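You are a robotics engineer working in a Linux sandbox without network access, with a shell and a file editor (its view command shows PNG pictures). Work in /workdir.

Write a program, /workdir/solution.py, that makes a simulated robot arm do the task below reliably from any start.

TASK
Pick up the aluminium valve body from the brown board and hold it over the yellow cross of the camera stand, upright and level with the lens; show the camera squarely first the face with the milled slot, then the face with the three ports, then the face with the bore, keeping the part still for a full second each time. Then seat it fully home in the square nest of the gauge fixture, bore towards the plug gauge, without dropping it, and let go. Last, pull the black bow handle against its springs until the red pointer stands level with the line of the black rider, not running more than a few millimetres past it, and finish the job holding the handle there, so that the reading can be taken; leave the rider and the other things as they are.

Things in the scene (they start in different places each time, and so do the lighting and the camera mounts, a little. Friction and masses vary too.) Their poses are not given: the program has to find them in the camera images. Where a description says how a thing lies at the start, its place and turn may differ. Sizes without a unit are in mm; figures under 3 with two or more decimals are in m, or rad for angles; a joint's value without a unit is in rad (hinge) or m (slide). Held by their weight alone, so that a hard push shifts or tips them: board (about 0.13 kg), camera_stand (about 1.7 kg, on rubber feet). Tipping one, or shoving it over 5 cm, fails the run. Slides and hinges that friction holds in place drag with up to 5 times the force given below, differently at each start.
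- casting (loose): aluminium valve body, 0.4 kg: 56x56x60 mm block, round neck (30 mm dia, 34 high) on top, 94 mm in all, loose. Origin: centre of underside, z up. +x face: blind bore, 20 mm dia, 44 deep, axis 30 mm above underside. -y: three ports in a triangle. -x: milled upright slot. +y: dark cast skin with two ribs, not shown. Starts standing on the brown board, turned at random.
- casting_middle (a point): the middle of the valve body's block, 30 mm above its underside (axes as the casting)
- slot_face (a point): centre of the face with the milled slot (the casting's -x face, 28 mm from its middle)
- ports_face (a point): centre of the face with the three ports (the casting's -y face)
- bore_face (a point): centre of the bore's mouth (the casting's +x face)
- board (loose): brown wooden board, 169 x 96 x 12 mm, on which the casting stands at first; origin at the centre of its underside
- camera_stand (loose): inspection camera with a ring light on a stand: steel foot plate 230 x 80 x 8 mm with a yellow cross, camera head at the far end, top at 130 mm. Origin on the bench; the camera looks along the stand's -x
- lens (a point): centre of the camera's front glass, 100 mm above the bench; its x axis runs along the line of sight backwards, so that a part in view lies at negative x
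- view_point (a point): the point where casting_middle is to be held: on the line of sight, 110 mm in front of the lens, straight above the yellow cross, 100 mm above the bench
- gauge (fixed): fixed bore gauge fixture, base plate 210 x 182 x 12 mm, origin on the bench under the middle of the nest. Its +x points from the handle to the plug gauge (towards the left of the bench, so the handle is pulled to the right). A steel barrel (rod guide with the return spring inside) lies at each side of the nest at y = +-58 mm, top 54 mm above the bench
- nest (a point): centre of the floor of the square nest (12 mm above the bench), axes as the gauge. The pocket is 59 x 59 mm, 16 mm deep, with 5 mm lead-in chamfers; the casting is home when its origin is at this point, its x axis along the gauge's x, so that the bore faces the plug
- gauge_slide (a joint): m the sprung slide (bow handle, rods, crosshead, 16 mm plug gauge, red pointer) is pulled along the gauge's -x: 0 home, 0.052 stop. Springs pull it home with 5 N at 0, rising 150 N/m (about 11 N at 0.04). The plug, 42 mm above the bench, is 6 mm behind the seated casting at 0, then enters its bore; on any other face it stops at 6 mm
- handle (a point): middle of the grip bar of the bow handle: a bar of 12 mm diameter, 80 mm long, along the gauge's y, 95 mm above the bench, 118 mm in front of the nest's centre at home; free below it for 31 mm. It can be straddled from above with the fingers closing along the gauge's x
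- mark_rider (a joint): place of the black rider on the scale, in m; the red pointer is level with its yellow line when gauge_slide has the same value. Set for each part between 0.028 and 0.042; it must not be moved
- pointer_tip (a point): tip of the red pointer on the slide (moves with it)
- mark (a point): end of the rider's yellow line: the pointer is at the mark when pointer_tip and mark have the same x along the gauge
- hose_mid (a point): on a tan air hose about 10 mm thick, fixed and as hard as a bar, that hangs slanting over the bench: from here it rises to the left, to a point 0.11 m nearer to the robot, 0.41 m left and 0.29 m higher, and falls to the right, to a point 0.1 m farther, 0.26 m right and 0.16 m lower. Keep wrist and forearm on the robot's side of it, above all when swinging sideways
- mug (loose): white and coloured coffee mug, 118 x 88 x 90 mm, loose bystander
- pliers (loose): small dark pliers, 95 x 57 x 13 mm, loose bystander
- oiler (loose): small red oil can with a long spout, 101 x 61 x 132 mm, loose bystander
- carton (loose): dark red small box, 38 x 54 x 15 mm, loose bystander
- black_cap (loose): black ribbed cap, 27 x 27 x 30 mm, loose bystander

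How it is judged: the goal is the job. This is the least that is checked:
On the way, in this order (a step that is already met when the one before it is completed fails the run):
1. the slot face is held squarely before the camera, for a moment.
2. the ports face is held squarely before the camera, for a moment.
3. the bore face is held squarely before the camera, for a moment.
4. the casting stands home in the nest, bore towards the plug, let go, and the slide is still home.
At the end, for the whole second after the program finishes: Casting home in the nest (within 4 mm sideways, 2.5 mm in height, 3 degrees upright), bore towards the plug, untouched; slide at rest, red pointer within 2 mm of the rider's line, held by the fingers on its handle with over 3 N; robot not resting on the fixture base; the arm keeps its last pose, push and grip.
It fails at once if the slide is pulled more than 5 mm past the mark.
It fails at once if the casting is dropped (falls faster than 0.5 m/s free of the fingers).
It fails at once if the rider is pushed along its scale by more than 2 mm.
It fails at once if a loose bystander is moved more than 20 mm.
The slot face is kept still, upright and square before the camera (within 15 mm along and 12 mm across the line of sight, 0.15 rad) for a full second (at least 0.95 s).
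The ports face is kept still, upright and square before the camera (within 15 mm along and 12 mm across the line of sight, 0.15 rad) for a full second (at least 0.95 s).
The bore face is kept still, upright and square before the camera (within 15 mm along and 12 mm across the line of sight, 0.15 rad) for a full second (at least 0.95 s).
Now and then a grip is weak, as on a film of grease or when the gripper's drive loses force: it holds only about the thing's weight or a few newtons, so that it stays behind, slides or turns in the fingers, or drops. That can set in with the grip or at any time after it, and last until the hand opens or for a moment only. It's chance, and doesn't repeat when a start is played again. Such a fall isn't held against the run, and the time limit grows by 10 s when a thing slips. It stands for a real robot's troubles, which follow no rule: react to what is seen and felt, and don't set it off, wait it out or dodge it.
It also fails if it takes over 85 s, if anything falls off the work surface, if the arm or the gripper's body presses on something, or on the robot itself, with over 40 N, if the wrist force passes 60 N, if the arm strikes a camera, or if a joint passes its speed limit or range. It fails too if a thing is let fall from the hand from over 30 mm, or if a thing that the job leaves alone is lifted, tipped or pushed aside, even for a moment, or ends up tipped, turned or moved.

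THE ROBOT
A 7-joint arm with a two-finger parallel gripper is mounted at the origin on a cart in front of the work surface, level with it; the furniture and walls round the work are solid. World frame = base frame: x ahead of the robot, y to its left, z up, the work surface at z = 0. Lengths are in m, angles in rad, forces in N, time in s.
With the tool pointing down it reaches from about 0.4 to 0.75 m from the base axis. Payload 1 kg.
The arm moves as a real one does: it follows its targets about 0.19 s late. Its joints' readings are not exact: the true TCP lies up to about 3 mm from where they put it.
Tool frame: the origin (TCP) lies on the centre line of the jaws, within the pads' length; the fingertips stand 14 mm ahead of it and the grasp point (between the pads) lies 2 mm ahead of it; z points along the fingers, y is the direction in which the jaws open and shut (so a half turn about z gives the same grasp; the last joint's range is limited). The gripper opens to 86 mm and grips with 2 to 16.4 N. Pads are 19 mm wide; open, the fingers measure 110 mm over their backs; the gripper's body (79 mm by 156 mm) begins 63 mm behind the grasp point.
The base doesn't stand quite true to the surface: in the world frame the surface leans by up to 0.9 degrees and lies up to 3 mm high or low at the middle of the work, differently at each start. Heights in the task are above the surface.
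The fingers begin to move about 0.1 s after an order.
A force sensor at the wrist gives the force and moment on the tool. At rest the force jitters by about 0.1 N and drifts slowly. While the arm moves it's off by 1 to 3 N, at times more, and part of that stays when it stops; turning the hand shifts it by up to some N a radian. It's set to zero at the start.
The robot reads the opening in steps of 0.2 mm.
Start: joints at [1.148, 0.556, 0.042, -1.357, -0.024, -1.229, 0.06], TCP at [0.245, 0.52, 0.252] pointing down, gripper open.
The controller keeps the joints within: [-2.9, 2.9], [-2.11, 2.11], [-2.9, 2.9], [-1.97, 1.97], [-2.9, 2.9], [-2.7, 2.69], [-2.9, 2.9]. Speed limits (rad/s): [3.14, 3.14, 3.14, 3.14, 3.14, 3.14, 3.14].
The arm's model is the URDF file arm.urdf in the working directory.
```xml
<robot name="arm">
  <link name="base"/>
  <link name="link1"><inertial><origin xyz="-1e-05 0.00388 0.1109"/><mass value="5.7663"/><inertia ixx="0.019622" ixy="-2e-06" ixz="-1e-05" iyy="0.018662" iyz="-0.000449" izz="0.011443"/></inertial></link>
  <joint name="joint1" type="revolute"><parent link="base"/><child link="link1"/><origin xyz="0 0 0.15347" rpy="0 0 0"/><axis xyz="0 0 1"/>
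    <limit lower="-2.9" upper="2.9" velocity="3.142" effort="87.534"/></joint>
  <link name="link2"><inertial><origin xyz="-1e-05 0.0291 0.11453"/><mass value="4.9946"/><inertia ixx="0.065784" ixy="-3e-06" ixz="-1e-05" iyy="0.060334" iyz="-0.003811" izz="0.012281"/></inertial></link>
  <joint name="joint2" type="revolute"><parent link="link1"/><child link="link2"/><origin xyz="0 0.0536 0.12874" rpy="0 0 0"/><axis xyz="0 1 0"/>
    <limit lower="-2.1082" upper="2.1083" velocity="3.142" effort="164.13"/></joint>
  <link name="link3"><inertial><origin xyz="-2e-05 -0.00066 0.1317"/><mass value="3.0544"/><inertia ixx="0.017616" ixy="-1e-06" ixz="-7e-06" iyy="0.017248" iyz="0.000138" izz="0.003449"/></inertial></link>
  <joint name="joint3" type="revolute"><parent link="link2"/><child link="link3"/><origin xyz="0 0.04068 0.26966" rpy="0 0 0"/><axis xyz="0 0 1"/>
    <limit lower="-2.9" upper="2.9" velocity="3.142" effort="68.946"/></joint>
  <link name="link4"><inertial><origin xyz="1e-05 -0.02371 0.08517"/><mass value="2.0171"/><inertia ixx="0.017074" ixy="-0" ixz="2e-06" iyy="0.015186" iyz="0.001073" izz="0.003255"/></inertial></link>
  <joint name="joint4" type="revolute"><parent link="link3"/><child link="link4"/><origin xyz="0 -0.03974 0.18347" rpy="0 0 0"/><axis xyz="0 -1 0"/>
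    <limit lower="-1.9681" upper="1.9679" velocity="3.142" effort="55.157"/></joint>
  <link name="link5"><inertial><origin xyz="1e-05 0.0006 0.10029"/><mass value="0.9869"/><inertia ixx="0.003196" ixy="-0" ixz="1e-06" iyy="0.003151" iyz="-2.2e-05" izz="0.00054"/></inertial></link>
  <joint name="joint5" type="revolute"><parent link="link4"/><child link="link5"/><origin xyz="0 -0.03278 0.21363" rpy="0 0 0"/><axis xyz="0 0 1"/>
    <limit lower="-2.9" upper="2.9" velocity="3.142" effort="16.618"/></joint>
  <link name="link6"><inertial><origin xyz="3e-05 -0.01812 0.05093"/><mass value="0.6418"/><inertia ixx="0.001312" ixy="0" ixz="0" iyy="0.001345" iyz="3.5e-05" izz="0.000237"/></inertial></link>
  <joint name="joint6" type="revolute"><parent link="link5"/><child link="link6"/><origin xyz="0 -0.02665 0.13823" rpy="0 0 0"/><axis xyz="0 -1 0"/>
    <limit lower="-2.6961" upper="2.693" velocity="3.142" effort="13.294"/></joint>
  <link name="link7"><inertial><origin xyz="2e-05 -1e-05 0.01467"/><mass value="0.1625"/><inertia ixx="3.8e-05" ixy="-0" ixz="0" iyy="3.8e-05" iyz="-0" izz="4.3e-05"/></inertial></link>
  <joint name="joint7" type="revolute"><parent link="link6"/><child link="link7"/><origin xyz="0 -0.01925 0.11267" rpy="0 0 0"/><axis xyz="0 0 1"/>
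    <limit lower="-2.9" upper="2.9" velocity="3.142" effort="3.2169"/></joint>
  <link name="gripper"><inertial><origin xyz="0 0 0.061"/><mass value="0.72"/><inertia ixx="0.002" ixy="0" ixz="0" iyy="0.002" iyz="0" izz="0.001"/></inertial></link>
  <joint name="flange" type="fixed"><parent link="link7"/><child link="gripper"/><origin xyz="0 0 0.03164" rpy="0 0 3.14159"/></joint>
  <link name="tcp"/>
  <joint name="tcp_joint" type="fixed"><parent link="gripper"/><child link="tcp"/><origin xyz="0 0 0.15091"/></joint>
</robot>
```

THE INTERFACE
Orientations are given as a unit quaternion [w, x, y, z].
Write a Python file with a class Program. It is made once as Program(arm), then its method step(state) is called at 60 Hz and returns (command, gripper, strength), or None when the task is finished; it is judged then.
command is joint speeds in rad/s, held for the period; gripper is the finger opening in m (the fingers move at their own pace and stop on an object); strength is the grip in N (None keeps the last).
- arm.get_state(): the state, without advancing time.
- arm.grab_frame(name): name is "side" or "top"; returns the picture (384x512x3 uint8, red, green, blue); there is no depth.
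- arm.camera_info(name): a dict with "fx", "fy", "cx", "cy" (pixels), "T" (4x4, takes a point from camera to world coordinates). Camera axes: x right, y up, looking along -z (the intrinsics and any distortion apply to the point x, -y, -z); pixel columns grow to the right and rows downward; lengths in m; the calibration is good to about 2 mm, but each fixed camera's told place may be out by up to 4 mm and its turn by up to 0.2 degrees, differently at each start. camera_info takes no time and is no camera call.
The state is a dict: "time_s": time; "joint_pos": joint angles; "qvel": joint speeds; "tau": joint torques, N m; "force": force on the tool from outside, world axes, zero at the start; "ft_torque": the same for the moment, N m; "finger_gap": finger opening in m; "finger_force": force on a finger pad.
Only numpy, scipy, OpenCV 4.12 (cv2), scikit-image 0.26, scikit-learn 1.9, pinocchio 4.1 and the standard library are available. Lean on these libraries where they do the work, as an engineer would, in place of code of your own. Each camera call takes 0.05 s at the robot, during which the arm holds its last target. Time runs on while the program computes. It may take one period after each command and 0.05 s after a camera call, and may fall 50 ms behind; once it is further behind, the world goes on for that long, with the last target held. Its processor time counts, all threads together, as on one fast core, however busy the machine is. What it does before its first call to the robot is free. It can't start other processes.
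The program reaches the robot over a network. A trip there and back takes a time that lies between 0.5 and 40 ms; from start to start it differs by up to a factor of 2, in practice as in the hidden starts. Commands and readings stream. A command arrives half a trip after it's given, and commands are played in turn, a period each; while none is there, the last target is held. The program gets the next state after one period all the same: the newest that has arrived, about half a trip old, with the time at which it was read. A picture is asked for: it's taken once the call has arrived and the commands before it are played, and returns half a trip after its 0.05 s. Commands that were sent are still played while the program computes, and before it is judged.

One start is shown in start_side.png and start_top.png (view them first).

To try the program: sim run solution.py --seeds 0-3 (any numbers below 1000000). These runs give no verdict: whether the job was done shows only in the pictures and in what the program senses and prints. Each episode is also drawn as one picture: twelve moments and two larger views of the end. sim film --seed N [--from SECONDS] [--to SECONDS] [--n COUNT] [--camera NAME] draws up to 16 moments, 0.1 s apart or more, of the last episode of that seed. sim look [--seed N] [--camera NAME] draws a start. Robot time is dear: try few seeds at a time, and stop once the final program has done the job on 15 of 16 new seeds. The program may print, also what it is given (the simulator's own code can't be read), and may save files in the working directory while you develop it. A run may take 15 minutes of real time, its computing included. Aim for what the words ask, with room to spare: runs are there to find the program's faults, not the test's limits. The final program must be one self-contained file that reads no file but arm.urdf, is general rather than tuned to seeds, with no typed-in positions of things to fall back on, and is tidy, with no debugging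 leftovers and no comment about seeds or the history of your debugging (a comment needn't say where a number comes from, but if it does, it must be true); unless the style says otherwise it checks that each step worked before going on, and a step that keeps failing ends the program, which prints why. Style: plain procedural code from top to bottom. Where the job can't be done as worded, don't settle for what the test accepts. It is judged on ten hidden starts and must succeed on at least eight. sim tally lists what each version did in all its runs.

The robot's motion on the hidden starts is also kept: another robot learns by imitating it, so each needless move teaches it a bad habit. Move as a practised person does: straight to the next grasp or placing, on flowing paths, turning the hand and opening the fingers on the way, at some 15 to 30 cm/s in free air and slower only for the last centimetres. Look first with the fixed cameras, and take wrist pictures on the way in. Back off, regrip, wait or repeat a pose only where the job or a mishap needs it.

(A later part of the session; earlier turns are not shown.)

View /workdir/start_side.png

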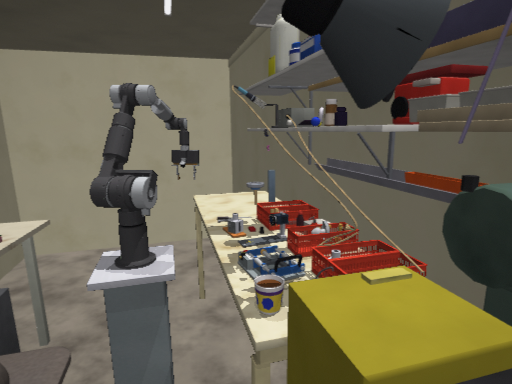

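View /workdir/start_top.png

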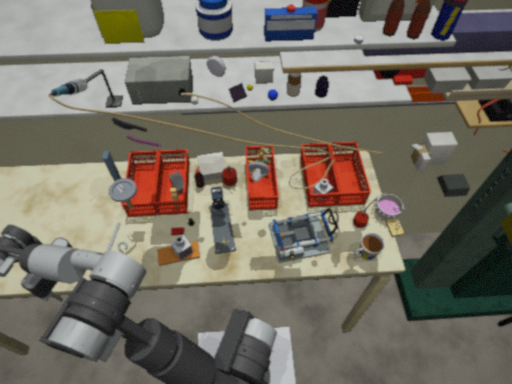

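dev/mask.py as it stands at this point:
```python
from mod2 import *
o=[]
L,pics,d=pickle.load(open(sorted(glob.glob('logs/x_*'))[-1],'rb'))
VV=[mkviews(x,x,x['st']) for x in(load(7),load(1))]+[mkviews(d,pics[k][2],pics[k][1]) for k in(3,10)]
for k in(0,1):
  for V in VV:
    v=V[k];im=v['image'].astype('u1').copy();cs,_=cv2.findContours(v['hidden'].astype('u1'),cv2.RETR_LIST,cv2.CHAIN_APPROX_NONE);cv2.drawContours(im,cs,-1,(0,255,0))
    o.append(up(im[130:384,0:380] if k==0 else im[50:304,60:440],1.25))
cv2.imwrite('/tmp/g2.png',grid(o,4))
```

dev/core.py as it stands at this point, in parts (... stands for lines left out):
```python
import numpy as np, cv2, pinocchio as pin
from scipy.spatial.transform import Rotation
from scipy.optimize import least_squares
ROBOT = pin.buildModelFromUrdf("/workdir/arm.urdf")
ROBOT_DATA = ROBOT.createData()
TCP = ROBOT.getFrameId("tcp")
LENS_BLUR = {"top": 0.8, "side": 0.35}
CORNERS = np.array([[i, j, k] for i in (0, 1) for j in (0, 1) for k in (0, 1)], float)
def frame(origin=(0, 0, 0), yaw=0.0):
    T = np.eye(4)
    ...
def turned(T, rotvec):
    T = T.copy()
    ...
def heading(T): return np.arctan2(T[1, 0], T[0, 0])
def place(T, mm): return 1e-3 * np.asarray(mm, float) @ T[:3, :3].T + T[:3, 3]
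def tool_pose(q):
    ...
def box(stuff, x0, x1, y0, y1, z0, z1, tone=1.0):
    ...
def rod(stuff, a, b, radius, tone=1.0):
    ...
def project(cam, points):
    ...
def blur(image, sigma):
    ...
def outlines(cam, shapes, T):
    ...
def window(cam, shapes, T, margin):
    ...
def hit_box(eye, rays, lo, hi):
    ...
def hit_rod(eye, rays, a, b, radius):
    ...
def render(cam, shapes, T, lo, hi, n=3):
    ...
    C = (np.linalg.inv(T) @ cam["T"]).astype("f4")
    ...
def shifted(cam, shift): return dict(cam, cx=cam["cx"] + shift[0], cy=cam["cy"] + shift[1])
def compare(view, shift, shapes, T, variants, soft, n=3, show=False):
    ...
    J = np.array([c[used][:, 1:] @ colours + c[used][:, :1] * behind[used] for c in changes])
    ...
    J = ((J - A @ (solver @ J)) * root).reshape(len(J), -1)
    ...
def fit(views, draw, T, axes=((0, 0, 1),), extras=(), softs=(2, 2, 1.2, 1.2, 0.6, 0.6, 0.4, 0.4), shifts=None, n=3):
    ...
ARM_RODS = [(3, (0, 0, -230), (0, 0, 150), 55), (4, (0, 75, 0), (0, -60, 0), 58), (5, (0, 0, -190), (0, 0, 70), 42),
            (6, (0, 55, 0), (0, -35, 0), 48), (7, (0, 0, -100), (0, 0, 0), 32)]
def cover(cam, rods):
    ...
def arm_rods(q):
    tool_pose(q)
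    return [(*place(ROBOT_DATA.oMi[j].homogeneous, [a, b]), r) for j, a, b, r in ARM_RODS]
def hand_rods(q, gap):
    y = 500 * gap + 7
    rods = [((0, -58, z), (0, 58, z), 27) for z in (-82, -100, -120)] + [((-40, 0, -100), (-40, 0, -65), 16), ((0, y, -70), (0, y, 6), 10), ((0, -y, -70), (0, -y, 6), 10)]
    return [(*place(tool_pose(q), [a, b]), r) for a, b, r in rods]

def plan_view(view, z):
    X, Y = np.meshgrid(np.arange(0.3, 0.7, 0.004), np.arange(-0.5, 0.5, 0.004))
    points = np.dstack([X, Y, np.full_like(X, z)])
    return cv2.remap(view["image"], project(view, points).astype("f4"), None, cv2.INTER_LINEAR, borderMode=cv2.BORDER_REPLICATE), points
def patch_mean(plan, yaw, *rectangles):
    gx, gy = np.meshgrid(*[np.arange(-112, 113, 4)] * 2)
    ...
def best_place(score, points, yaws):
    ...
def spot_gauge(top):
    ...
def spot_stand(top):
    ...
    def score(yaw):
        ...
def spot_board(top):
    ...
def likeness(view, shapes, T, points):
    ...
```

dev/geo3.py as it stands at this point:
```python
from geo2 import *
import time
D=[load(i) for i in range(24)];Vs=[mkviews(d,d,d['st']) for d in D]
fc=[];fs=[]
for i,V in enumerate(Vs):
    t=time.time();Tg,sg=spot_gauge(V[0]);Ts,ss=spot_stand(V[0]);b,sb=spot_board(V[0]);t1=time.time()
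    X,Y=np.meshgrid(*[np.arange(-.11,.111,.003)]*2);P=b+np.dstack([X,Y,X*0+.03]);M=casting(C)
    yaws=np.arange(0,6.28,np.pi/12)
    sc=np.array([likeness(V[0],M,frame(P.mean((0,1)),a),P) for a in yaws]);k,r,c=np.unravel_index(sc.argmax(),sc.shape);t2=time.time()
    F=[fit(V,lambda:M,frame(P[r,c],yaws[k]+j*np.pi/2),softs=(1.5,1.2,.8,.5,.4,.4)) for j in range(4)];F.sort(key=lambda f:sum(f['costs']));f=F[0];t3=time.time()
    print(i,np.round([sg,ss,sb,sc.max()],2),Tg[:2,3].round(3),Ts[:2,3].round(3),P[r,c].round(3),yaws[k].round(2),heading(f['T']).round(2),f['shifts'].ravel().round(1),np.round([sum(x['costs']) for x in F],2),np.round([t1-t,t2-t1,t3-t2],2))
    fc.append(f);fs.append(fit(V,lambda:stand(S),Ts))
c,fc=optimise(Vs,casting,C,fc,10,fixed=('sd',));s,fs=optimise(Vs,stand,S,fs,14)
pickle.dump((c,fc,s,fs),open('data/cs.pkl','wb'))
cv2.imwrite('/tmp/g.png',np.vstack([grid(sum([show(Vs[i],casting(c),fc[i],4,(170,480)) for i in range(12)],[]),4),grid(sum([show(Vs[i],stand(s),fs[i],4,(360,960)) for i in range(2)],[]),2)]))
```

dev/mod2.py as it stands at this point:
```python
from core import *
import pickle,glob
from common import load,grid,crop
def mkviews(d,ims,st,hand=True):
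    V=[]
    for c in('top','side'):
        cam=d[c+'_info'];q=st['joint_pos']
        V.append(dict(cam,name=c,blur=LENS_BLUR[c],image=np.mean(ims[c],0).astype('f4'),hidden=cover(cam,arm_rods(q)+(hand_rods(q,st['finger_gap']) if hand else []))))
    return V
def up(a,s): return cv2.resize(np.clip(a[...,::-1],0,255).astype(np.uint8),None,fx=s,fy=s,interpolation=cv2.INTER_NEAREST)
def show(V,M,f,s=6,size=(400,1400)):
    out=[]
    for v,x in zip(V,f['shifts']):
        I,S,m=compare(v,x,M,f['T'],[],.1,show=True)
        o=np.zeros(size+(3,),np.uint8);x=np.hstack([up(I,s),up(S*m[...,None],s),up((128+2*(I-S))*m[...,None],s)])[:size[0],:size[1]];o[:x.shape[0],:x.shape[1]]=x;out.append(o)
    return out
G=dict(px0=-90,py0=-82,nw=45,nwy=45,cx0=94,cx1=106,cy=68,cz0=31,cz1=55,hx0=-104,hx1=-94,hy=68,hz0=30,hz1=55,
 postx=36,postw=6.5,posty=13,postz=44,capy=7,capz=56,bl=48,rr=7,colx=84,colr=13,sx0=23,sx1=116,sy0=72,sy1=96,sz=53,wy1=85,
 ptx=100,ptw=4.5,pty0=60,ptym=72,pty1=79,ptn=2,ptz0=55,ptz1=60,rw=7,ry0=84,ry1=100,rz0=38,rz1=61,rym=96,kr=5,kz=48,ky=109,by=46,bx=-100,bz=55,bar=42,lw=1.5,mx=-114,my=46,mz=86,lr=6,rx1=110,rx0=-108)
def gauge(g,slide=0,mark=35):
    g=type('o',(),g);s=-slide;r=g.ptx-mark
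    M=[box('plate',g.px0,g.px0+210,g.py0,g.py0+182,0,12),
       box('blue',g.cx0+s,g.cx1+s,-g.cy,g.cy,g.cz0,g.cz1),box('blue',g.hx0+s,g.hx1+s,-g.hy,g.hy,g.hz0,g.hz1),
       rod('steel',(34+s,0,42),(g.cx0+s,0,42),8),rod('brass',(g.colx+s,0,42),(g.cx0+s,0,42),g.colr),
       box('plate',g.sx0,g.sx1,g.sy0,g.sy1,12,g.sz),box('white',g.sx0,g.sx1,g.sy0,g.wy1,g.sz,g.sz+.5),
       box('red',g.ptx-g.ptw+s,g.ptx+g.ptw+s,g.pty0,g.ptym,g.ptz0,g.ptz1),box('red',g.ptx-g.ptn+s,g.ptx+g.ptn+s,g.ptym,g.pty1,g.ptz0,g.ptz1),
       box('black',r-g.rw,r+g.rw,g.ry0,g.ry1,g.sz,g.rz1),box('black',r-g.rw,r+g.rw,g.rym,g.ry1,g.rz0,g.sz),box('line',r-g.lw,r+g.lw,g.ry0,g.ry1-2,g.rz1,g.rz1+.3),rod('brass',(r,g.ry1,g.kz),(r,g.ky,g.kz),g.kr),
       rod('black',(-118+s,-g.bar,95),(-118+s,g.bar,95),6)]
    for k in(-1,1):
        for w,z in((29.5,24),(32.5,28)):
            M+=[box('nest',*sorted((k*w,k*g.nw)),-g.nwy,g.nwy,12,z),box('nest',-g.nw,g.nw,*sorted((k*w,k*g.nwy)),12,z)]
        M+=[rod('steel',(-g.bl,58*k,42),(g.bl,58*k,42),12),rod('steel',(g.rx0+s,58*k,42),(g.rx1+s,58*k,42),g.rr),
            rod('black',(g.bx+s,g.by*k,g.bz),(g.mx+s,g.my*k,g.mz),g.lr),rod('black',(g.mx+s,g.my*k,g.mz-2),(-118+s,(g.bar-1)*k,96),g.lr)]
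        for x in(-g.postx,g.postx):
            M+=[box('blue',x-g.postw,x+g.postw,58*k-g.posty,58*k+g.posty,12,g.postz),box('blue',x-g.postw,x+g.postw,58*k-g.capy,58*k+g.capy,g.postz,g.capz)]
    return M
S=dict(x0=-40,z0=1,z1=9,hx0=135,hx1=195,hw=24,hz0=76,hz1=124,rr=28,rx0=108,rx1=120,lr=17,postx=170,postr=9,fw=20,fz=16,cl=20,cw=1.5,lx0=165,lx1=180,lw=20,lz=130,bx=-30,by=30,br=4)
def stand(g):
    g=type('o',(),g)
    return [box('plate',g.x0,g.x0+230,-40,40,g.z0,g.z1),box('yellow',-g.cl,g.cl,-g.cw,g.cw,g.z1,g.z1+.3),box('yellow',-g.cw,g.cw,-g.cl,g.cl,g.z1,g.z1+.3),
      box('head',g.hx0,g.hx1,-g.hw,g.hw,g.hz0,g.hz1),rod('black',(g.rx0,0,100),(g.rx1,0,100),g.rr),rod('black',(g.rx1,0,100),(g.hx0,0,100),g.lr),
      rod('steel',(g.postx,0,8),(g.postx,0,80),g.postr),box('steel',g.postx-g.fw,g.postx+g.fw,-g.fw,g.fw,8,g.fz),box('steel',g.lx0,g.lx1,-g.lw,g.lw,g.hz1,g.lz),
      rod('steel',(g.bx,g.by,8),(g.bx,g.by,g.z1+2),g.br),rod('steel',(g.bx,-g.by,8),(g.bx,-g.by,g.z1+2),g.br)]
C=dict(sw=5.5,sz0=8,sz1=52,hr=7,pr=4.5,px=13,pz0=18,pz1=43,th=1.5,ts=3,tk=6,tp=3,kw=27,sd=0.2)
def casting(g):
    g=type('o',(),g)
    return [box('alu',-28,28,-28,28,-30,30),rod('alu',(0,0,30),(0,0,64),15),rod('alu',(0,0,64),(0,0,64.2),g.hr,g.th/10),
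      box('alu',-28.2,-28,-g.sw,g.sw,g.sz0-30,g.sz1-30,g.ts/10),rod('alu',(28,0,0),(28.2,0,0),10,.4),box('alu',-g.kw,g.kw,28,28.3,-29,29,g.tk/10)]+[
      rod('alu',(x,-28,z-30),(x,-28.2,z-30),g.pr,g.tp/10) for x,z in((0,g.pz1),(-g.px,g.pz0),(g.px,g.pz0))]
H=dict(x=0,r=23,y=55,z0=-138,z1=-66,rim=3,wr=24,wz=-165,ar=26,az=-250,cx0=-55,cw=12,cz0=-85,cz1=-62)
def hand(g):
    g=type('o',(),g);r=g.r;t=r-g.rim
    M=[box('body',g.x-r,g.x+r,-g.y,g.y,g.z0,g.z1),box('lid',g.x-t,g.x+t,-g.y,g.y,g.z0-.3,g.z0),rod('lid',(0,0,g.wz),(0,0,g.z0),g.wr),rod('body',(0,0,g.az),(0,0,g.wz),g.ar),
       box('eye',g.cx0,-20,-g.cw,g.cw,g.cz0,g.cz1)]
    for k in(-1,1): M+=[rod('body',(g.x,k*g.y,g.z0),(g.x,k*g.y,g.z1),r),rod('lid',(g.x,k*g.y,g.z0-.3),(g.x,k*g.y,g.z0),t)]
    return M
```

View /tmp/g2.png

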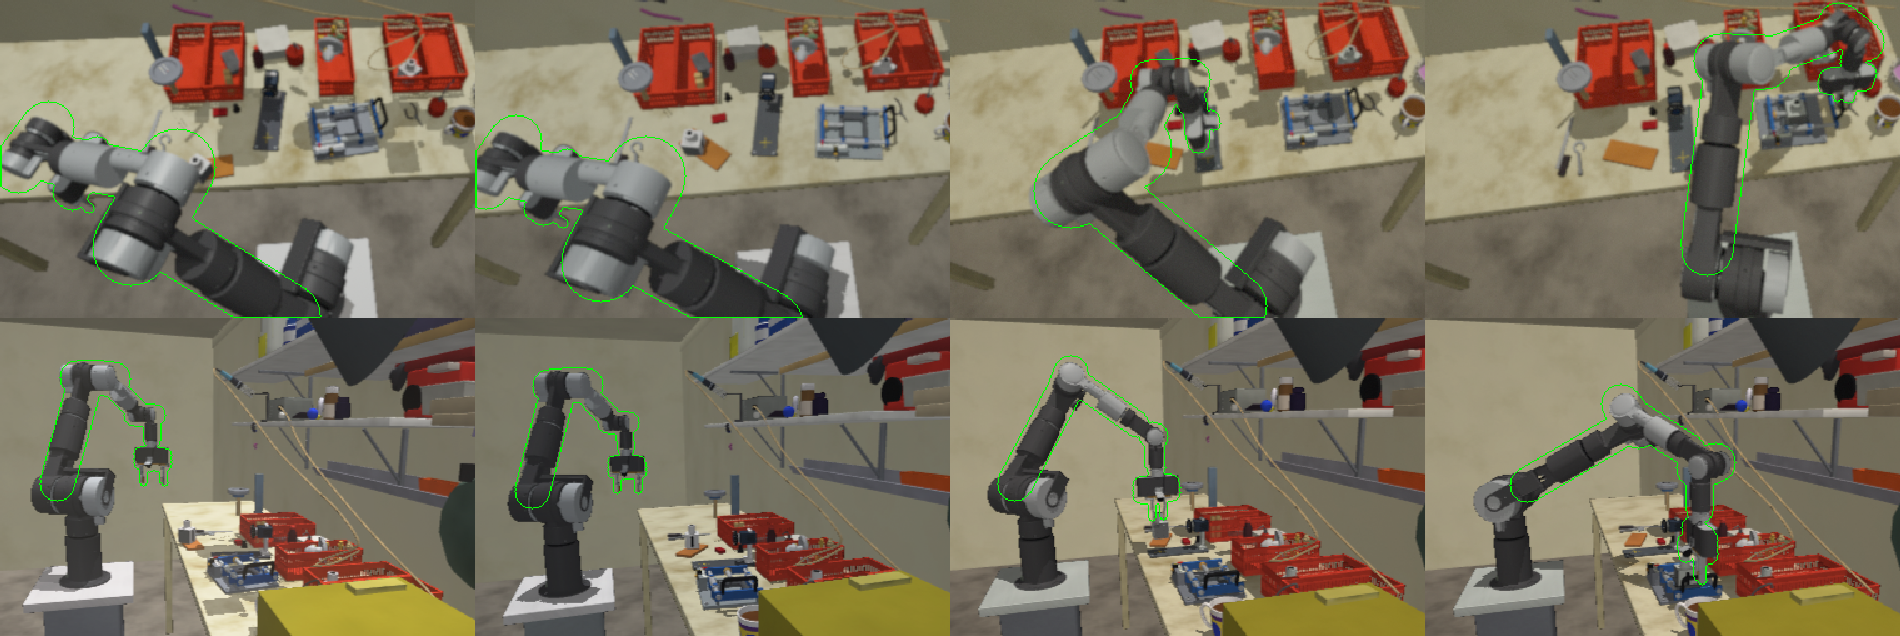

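```bash
cd /workdir && python3 - <<'E'
s=open('dev/core.py').read()
a=s.index('ARM_RODS');b=s.index('def plan_view')
s=s[:a]+'''ARM_RODS = [(3, (0, 0, -270), (0, 0, 150), 56), (4, (0, 100, 0), (0, -78, 0), 51), (5, (0, 0, -200), (0, 0, -50), 32), (5, (0, 0, -60), (0, 0, 110), 43),
            (6, (0, 78, 0), (0, -40, 0), 42), (7, (0, 0, -100), (0, 0, -10), 28)]
def cover(cam, rods):
    mask = np.zeros((384, 512), "u1")
    angles = np.linspace(0, 2 * np.pi, 16, endpoint=False)
    for a, b, radius in rods:
        across = np.linalg.svd((b - a)[None])[2][1:]
        rim = 1e-3 * radius * np.c_[np.cos(angles), np.sin(angles)] @ across
        cv2.fillConvexPoly(mask, cv2.convexHull(np.round(project(cam, np.r_[a + rim, b + rim])).astype("i4")), 1)
    return mask > 0
def arm_rods(q):
    tool_pose(q)
    return [(*place(ROBOT_DATA.oMi[j].homogeneous, [a, b]), r) for j, a, b, r in ARM_RODS]
def hand_rods(q, gap):
    y = 500 * gap + 6
    rods = [((0, k, -140), (0, k, -62), 28) for k in (-55, -20, 20, 55)] + [((-40, 0, -95), (-40, 0, -58), 16), ((0, y, -70), (0, y, 14), 9), ((0, -y, -70), (0, -y, 14), 9)]
    return [(*place(tool_pose(q), [a, b]), r) for a, b, r in rods]

'''+s[b:]
open('dev/core.py','w').write(s)
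E
sed -i 's/grid(o,4)/grid(o[:4],2)/; s/1.25))/2.5))/' dev/mask.py; python3 dev/mask.py
sed -i "s/fixed=('sd',)/fixed=('sd','th','tp','ts','kw')/" dev/geo3.py; sed -i 's/x0=-40,z0=1,z1=9,hx0=135/x0=-44,z0=1,z1=8,hx0=135/; s/,lr=17,/,lr=15,/' dev/mod2.py;sed -i "s/optimise(Vs,stand,S,fs,14)/optimise(Vs,stand,S,fs,14,fixed=('lr','z0','z1'))/" dev/geo3.py
export OMP_NUM_THREADS=1 OPENBLAS_NUM_THREADS=1; time python3 dev/geo3.py
```

View /tmp/g2.png

View /tmp/g.png

```text
0 [0.28 1.46 0.24 1.28] [ 0.504 -0.216] [0.416 0.148] [0.448 0.292 0.042] 1.31 1.24 [ 0.2 -0.1  1.7  0.4] [10.31 10.64 10.88 11.46] [0.18 0.09 0.11]
1 [0.27 1.28 0.26 1.34] [ 0.5   -0.228] [0.48 0.06] [0.486 0.278 0.042] 1.31 1.38 [ 0.2  0.3 -1.4 -0.9] [10.54 10.9  11.11 11.63] [0.18 0.09 0.11]
2 [0.32 1.36 0.28 1.33] [ 0.468 -0.26 ] [0.452 0.052] [0.525 0.182 0.042] 1.05 1.01 [-0.   0.1  0.4  0.9] [10.85 11.22 11.37 11.72] [0.18 0.1  0.12]
3 [0.25 1.42 0.22 1.28] [ 0.512 -0.112] [0.5   0.124] [0.411 0.309 0.042] 2.36 0.86 [ 0.3 -0.1 -1.3 -0.9] [10.72 11.26 11.41 12.1 ] [0.19 0.1  0.12]
4 [0.3  1.4  0.24 1.35] [ 0.5   -0.248] [0.452 0.06 ] [0.521 0.257 0.042] 0.79 0.86 [ 0.4  0.3  0.5 -0.4] [10.56 10.93 11.06 11.49] [0.2  0.1  0.12]
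5 [0.29 1.44 0.31 1.33] [ 0.488 -0.208] [0.46  0.068] [0.399 0.223 0.042] 1.05 1.05 [-0.8  0.6 -0.9 -1.4] [11.14 11.42 11.6  12.47] [0.18 0.1  0.12]
6 [0.19 1.21 0.29 1.36] [ 0.468 -0.26 ] [0.48 0.08] [0.391 0.32  0.042] 1.57 1.59 [ 0.8 -0.2  0.5 -1.1] [10.25 10.5  10.74 11.15] [0.19 0.1  0.11]
7 [0.28 1.38 0.23 1.12] [ 0.512 -0.124] [0.492 0.136] [0.379 0.336 0.042] 2.36 2.49 [ 0.5  0.4 -1.8  0.1] [10.52 10.99 11.08 11.17] [0.17 0.09 0.11]
8 [0.3  1.41 0.19 1.35] [ 0.528 -0.12 ] [0.428 0.088] [0.485 0.226 0.042] 1.83 1.72 [-0.8 -0.  -1.5 -0.9] [11.13 11.53 11.67 11.76] [0.18 0.1  0.12]
9 [0.23 1.44 0.3  1.36] [ 0.516 -0.188] [0.44  0.104] [0.426 0.295 0.042] 1.31 1.39 [0.9 0.1 0.9 0.6] [10.71 11.14 11.42 11.85] [0.18 0.1  0.11]
10 [0.22 1.26 0.26 1.35] [ 0.516 -0.156] [0.492 0.1  ] [0.422 0.265 0.042] 2.09 2.08 [-0.2  0.7 -1.4 -1.5] [ 9.81 10.32 10.54 10.83] [0.18 0.09 0.13]
11 [0.28 1.4  0.24 1.39] [ 0.472 -0.268] [0.488 0.116] [0.452 0.301 0.042] 1.05 1.1 [-0.   0.4 -1.2  0.6] [10.69 11.03 11.34 11.63] [0.17 0.09 0.11]
12 [0.28 1.08 0.23 1.34] [ 0.52  -0.176] [0.432 0.048] [0.52  0.256 0.042] 0.79 0.85 [-0.7  0.1  1.3 -0.3] [10.47 11.01 11.17 11.7 ] [0.18 0.09 0.12]
13 [0.21 1.19 0.25 1.33] [ 0.524 -0.248] [0.484 0.024] [0.466 0.166 0.042] 0.79 0.75 [-0.1  0.4 -1.2 -0.5] [10.48 10.87 11.06 11.57] [0.18 0.09 0.12]
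14 [0.28 1.51 0.25 1.4 ] [ 0.528 -0.156] [0.46 0.1 ] [0.557 0.279 0.042] 2.09 2.1 [0.5 0.4 0.2 1.2] [10.59 11.13 11.25 11.39] [0.18 0.09 0.12]
15 [0.18 1.22 0.25 1.26] [ 0.492 -0.192] [0.42  0.128] [0.427 0.308 0.042] 1.05 1.13 [-0.3  0.6 -0.1  0.1] [10.65 10.73 11.03 11.37] [0.18 0.1  0.11]
16 [0.13 1.26 0.29 1.18] [ 0.476 -0.252] [0.424 0.108] [0.5   0.302 0.042] 1.83 1.75 [-0.4  0.  -0.3 -0.3] [10.54 10.87 11.05 11.46] [0.17 0.09 0.11]
17 [0.31 1.36 0.27 1.36] [ 0.492 -0.184] [0.48  0.036] [0.472 0.194 0.042] 1.57 1.54 [ 0.2  0.1  0.2 -0.2] [10.97 11.34 11.59 11.88] [0.18 0.09 0.11]
18 [0.21 1.34 0.3  1.39] [ 0.5   -0.172] [0.476 0.044] [0.554 0.285 0.042] 1.57 1.48 [ 1.   0.7 -0.8 -1.1] [10.82 11.28 11.49 11.65] [0.17 0.09 0.11]
19 [0.26 1.23 0.15 1.38] [ 0.504 -0.248] [0.456 0.128] [0.443 0.307 0.042] 1.05 1.07 [-0.4  0.4 -0.6 -0.2] [10.28 10.61 10.85 11.38] [0.17 0.09 0.12]
20 [0.19 1.47 0.25 1.18] [ 0.516 -0.228] [0.424 0.092] [0.423 0.268 0.042] 2.09 2.2 [-0.3 -0.1  0.6  1. ] [10.29 10.93 11.18 11.25] [0.18 0.1  0.12]
21 [0.26 1.19 0.21 1.22] [ 0.508 -0.244] [0.436 0.14 ] [0.51  0.322 0.042] 0.79 0.81 [ 0.   0.3 -1.3  1.3] [10.65 10.87 11.03 11.41] [0.17 0.09 0.12]
22 [0.25 1.39 0.2  1.4 ] [ 0.52  -0.152] [0.44  0.116] [0.466 0.263 0.042] 2.36 2.31 [ 0.1  0.3 -0.4 -0.1] [10.74 11.17 11.28 11.34] [0.17 0.09 0.12]
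23 [0.27 1.29 0.24 1.21] [ 0.504 -0.164] [0.496 0.052] [0.455 0.252 0.042] 0.52 0.64 [-0.4 -0.  -1.2 -0.7] [10.4  11.08 11.1  11.46] [0.18 0.09 0.12]
0 [5.1192 5.4574] 0.56
4 [5.1187 5.4439] 0.11
8 [5.119  5.4444] 0.15
9 [5.1191 5.4427] 0.08
{'sw': 5.7, 'sz0': 6.6, 'sz1': 51.8, 'hr': 6.9, 'pr': 5.2, 'px': 13.2, 'pz0': 16.9, 'pz1': 41.5, 'th': 1.5, 'ts': 3, 'tk': 5.8, 'tp': 3, 'kw': 27, 'sd': 0.2}
0 [5.0456 6.1122] 1.74
4 [4.9172 5.9874] 0.44
8 [4.9046 5.9803] 0.31
12 [4.9017 5.9735] 0.31
13 [4.8999 5.9712] 0.36
{'x0': -44.7, 'z0': 1, 'z1': 8, 'hx0': 129.9, 'hx1': 189.7, 'hw': 21.1, 'hz0': 79.7, 'hz1': 121.4, 'rr': 25.6, 'rx0': 109.1, 'rx1': 123.9, 'lr': 15, 'postx': 169.4, 'postr': 9.6, 'fw': 17.1, 'fz': 18.2, 'cl': 20.0, 'cw': 2.3, 'lx0': 164.4, 'lx1': 176.1, 'lw': 16.5, 'lz': 129.6, 'bx': -34.6, 'by': 29.6, 'br': 3.4}

real	0m33.260s
user	1m16.931s
sys	0m5.051s
```

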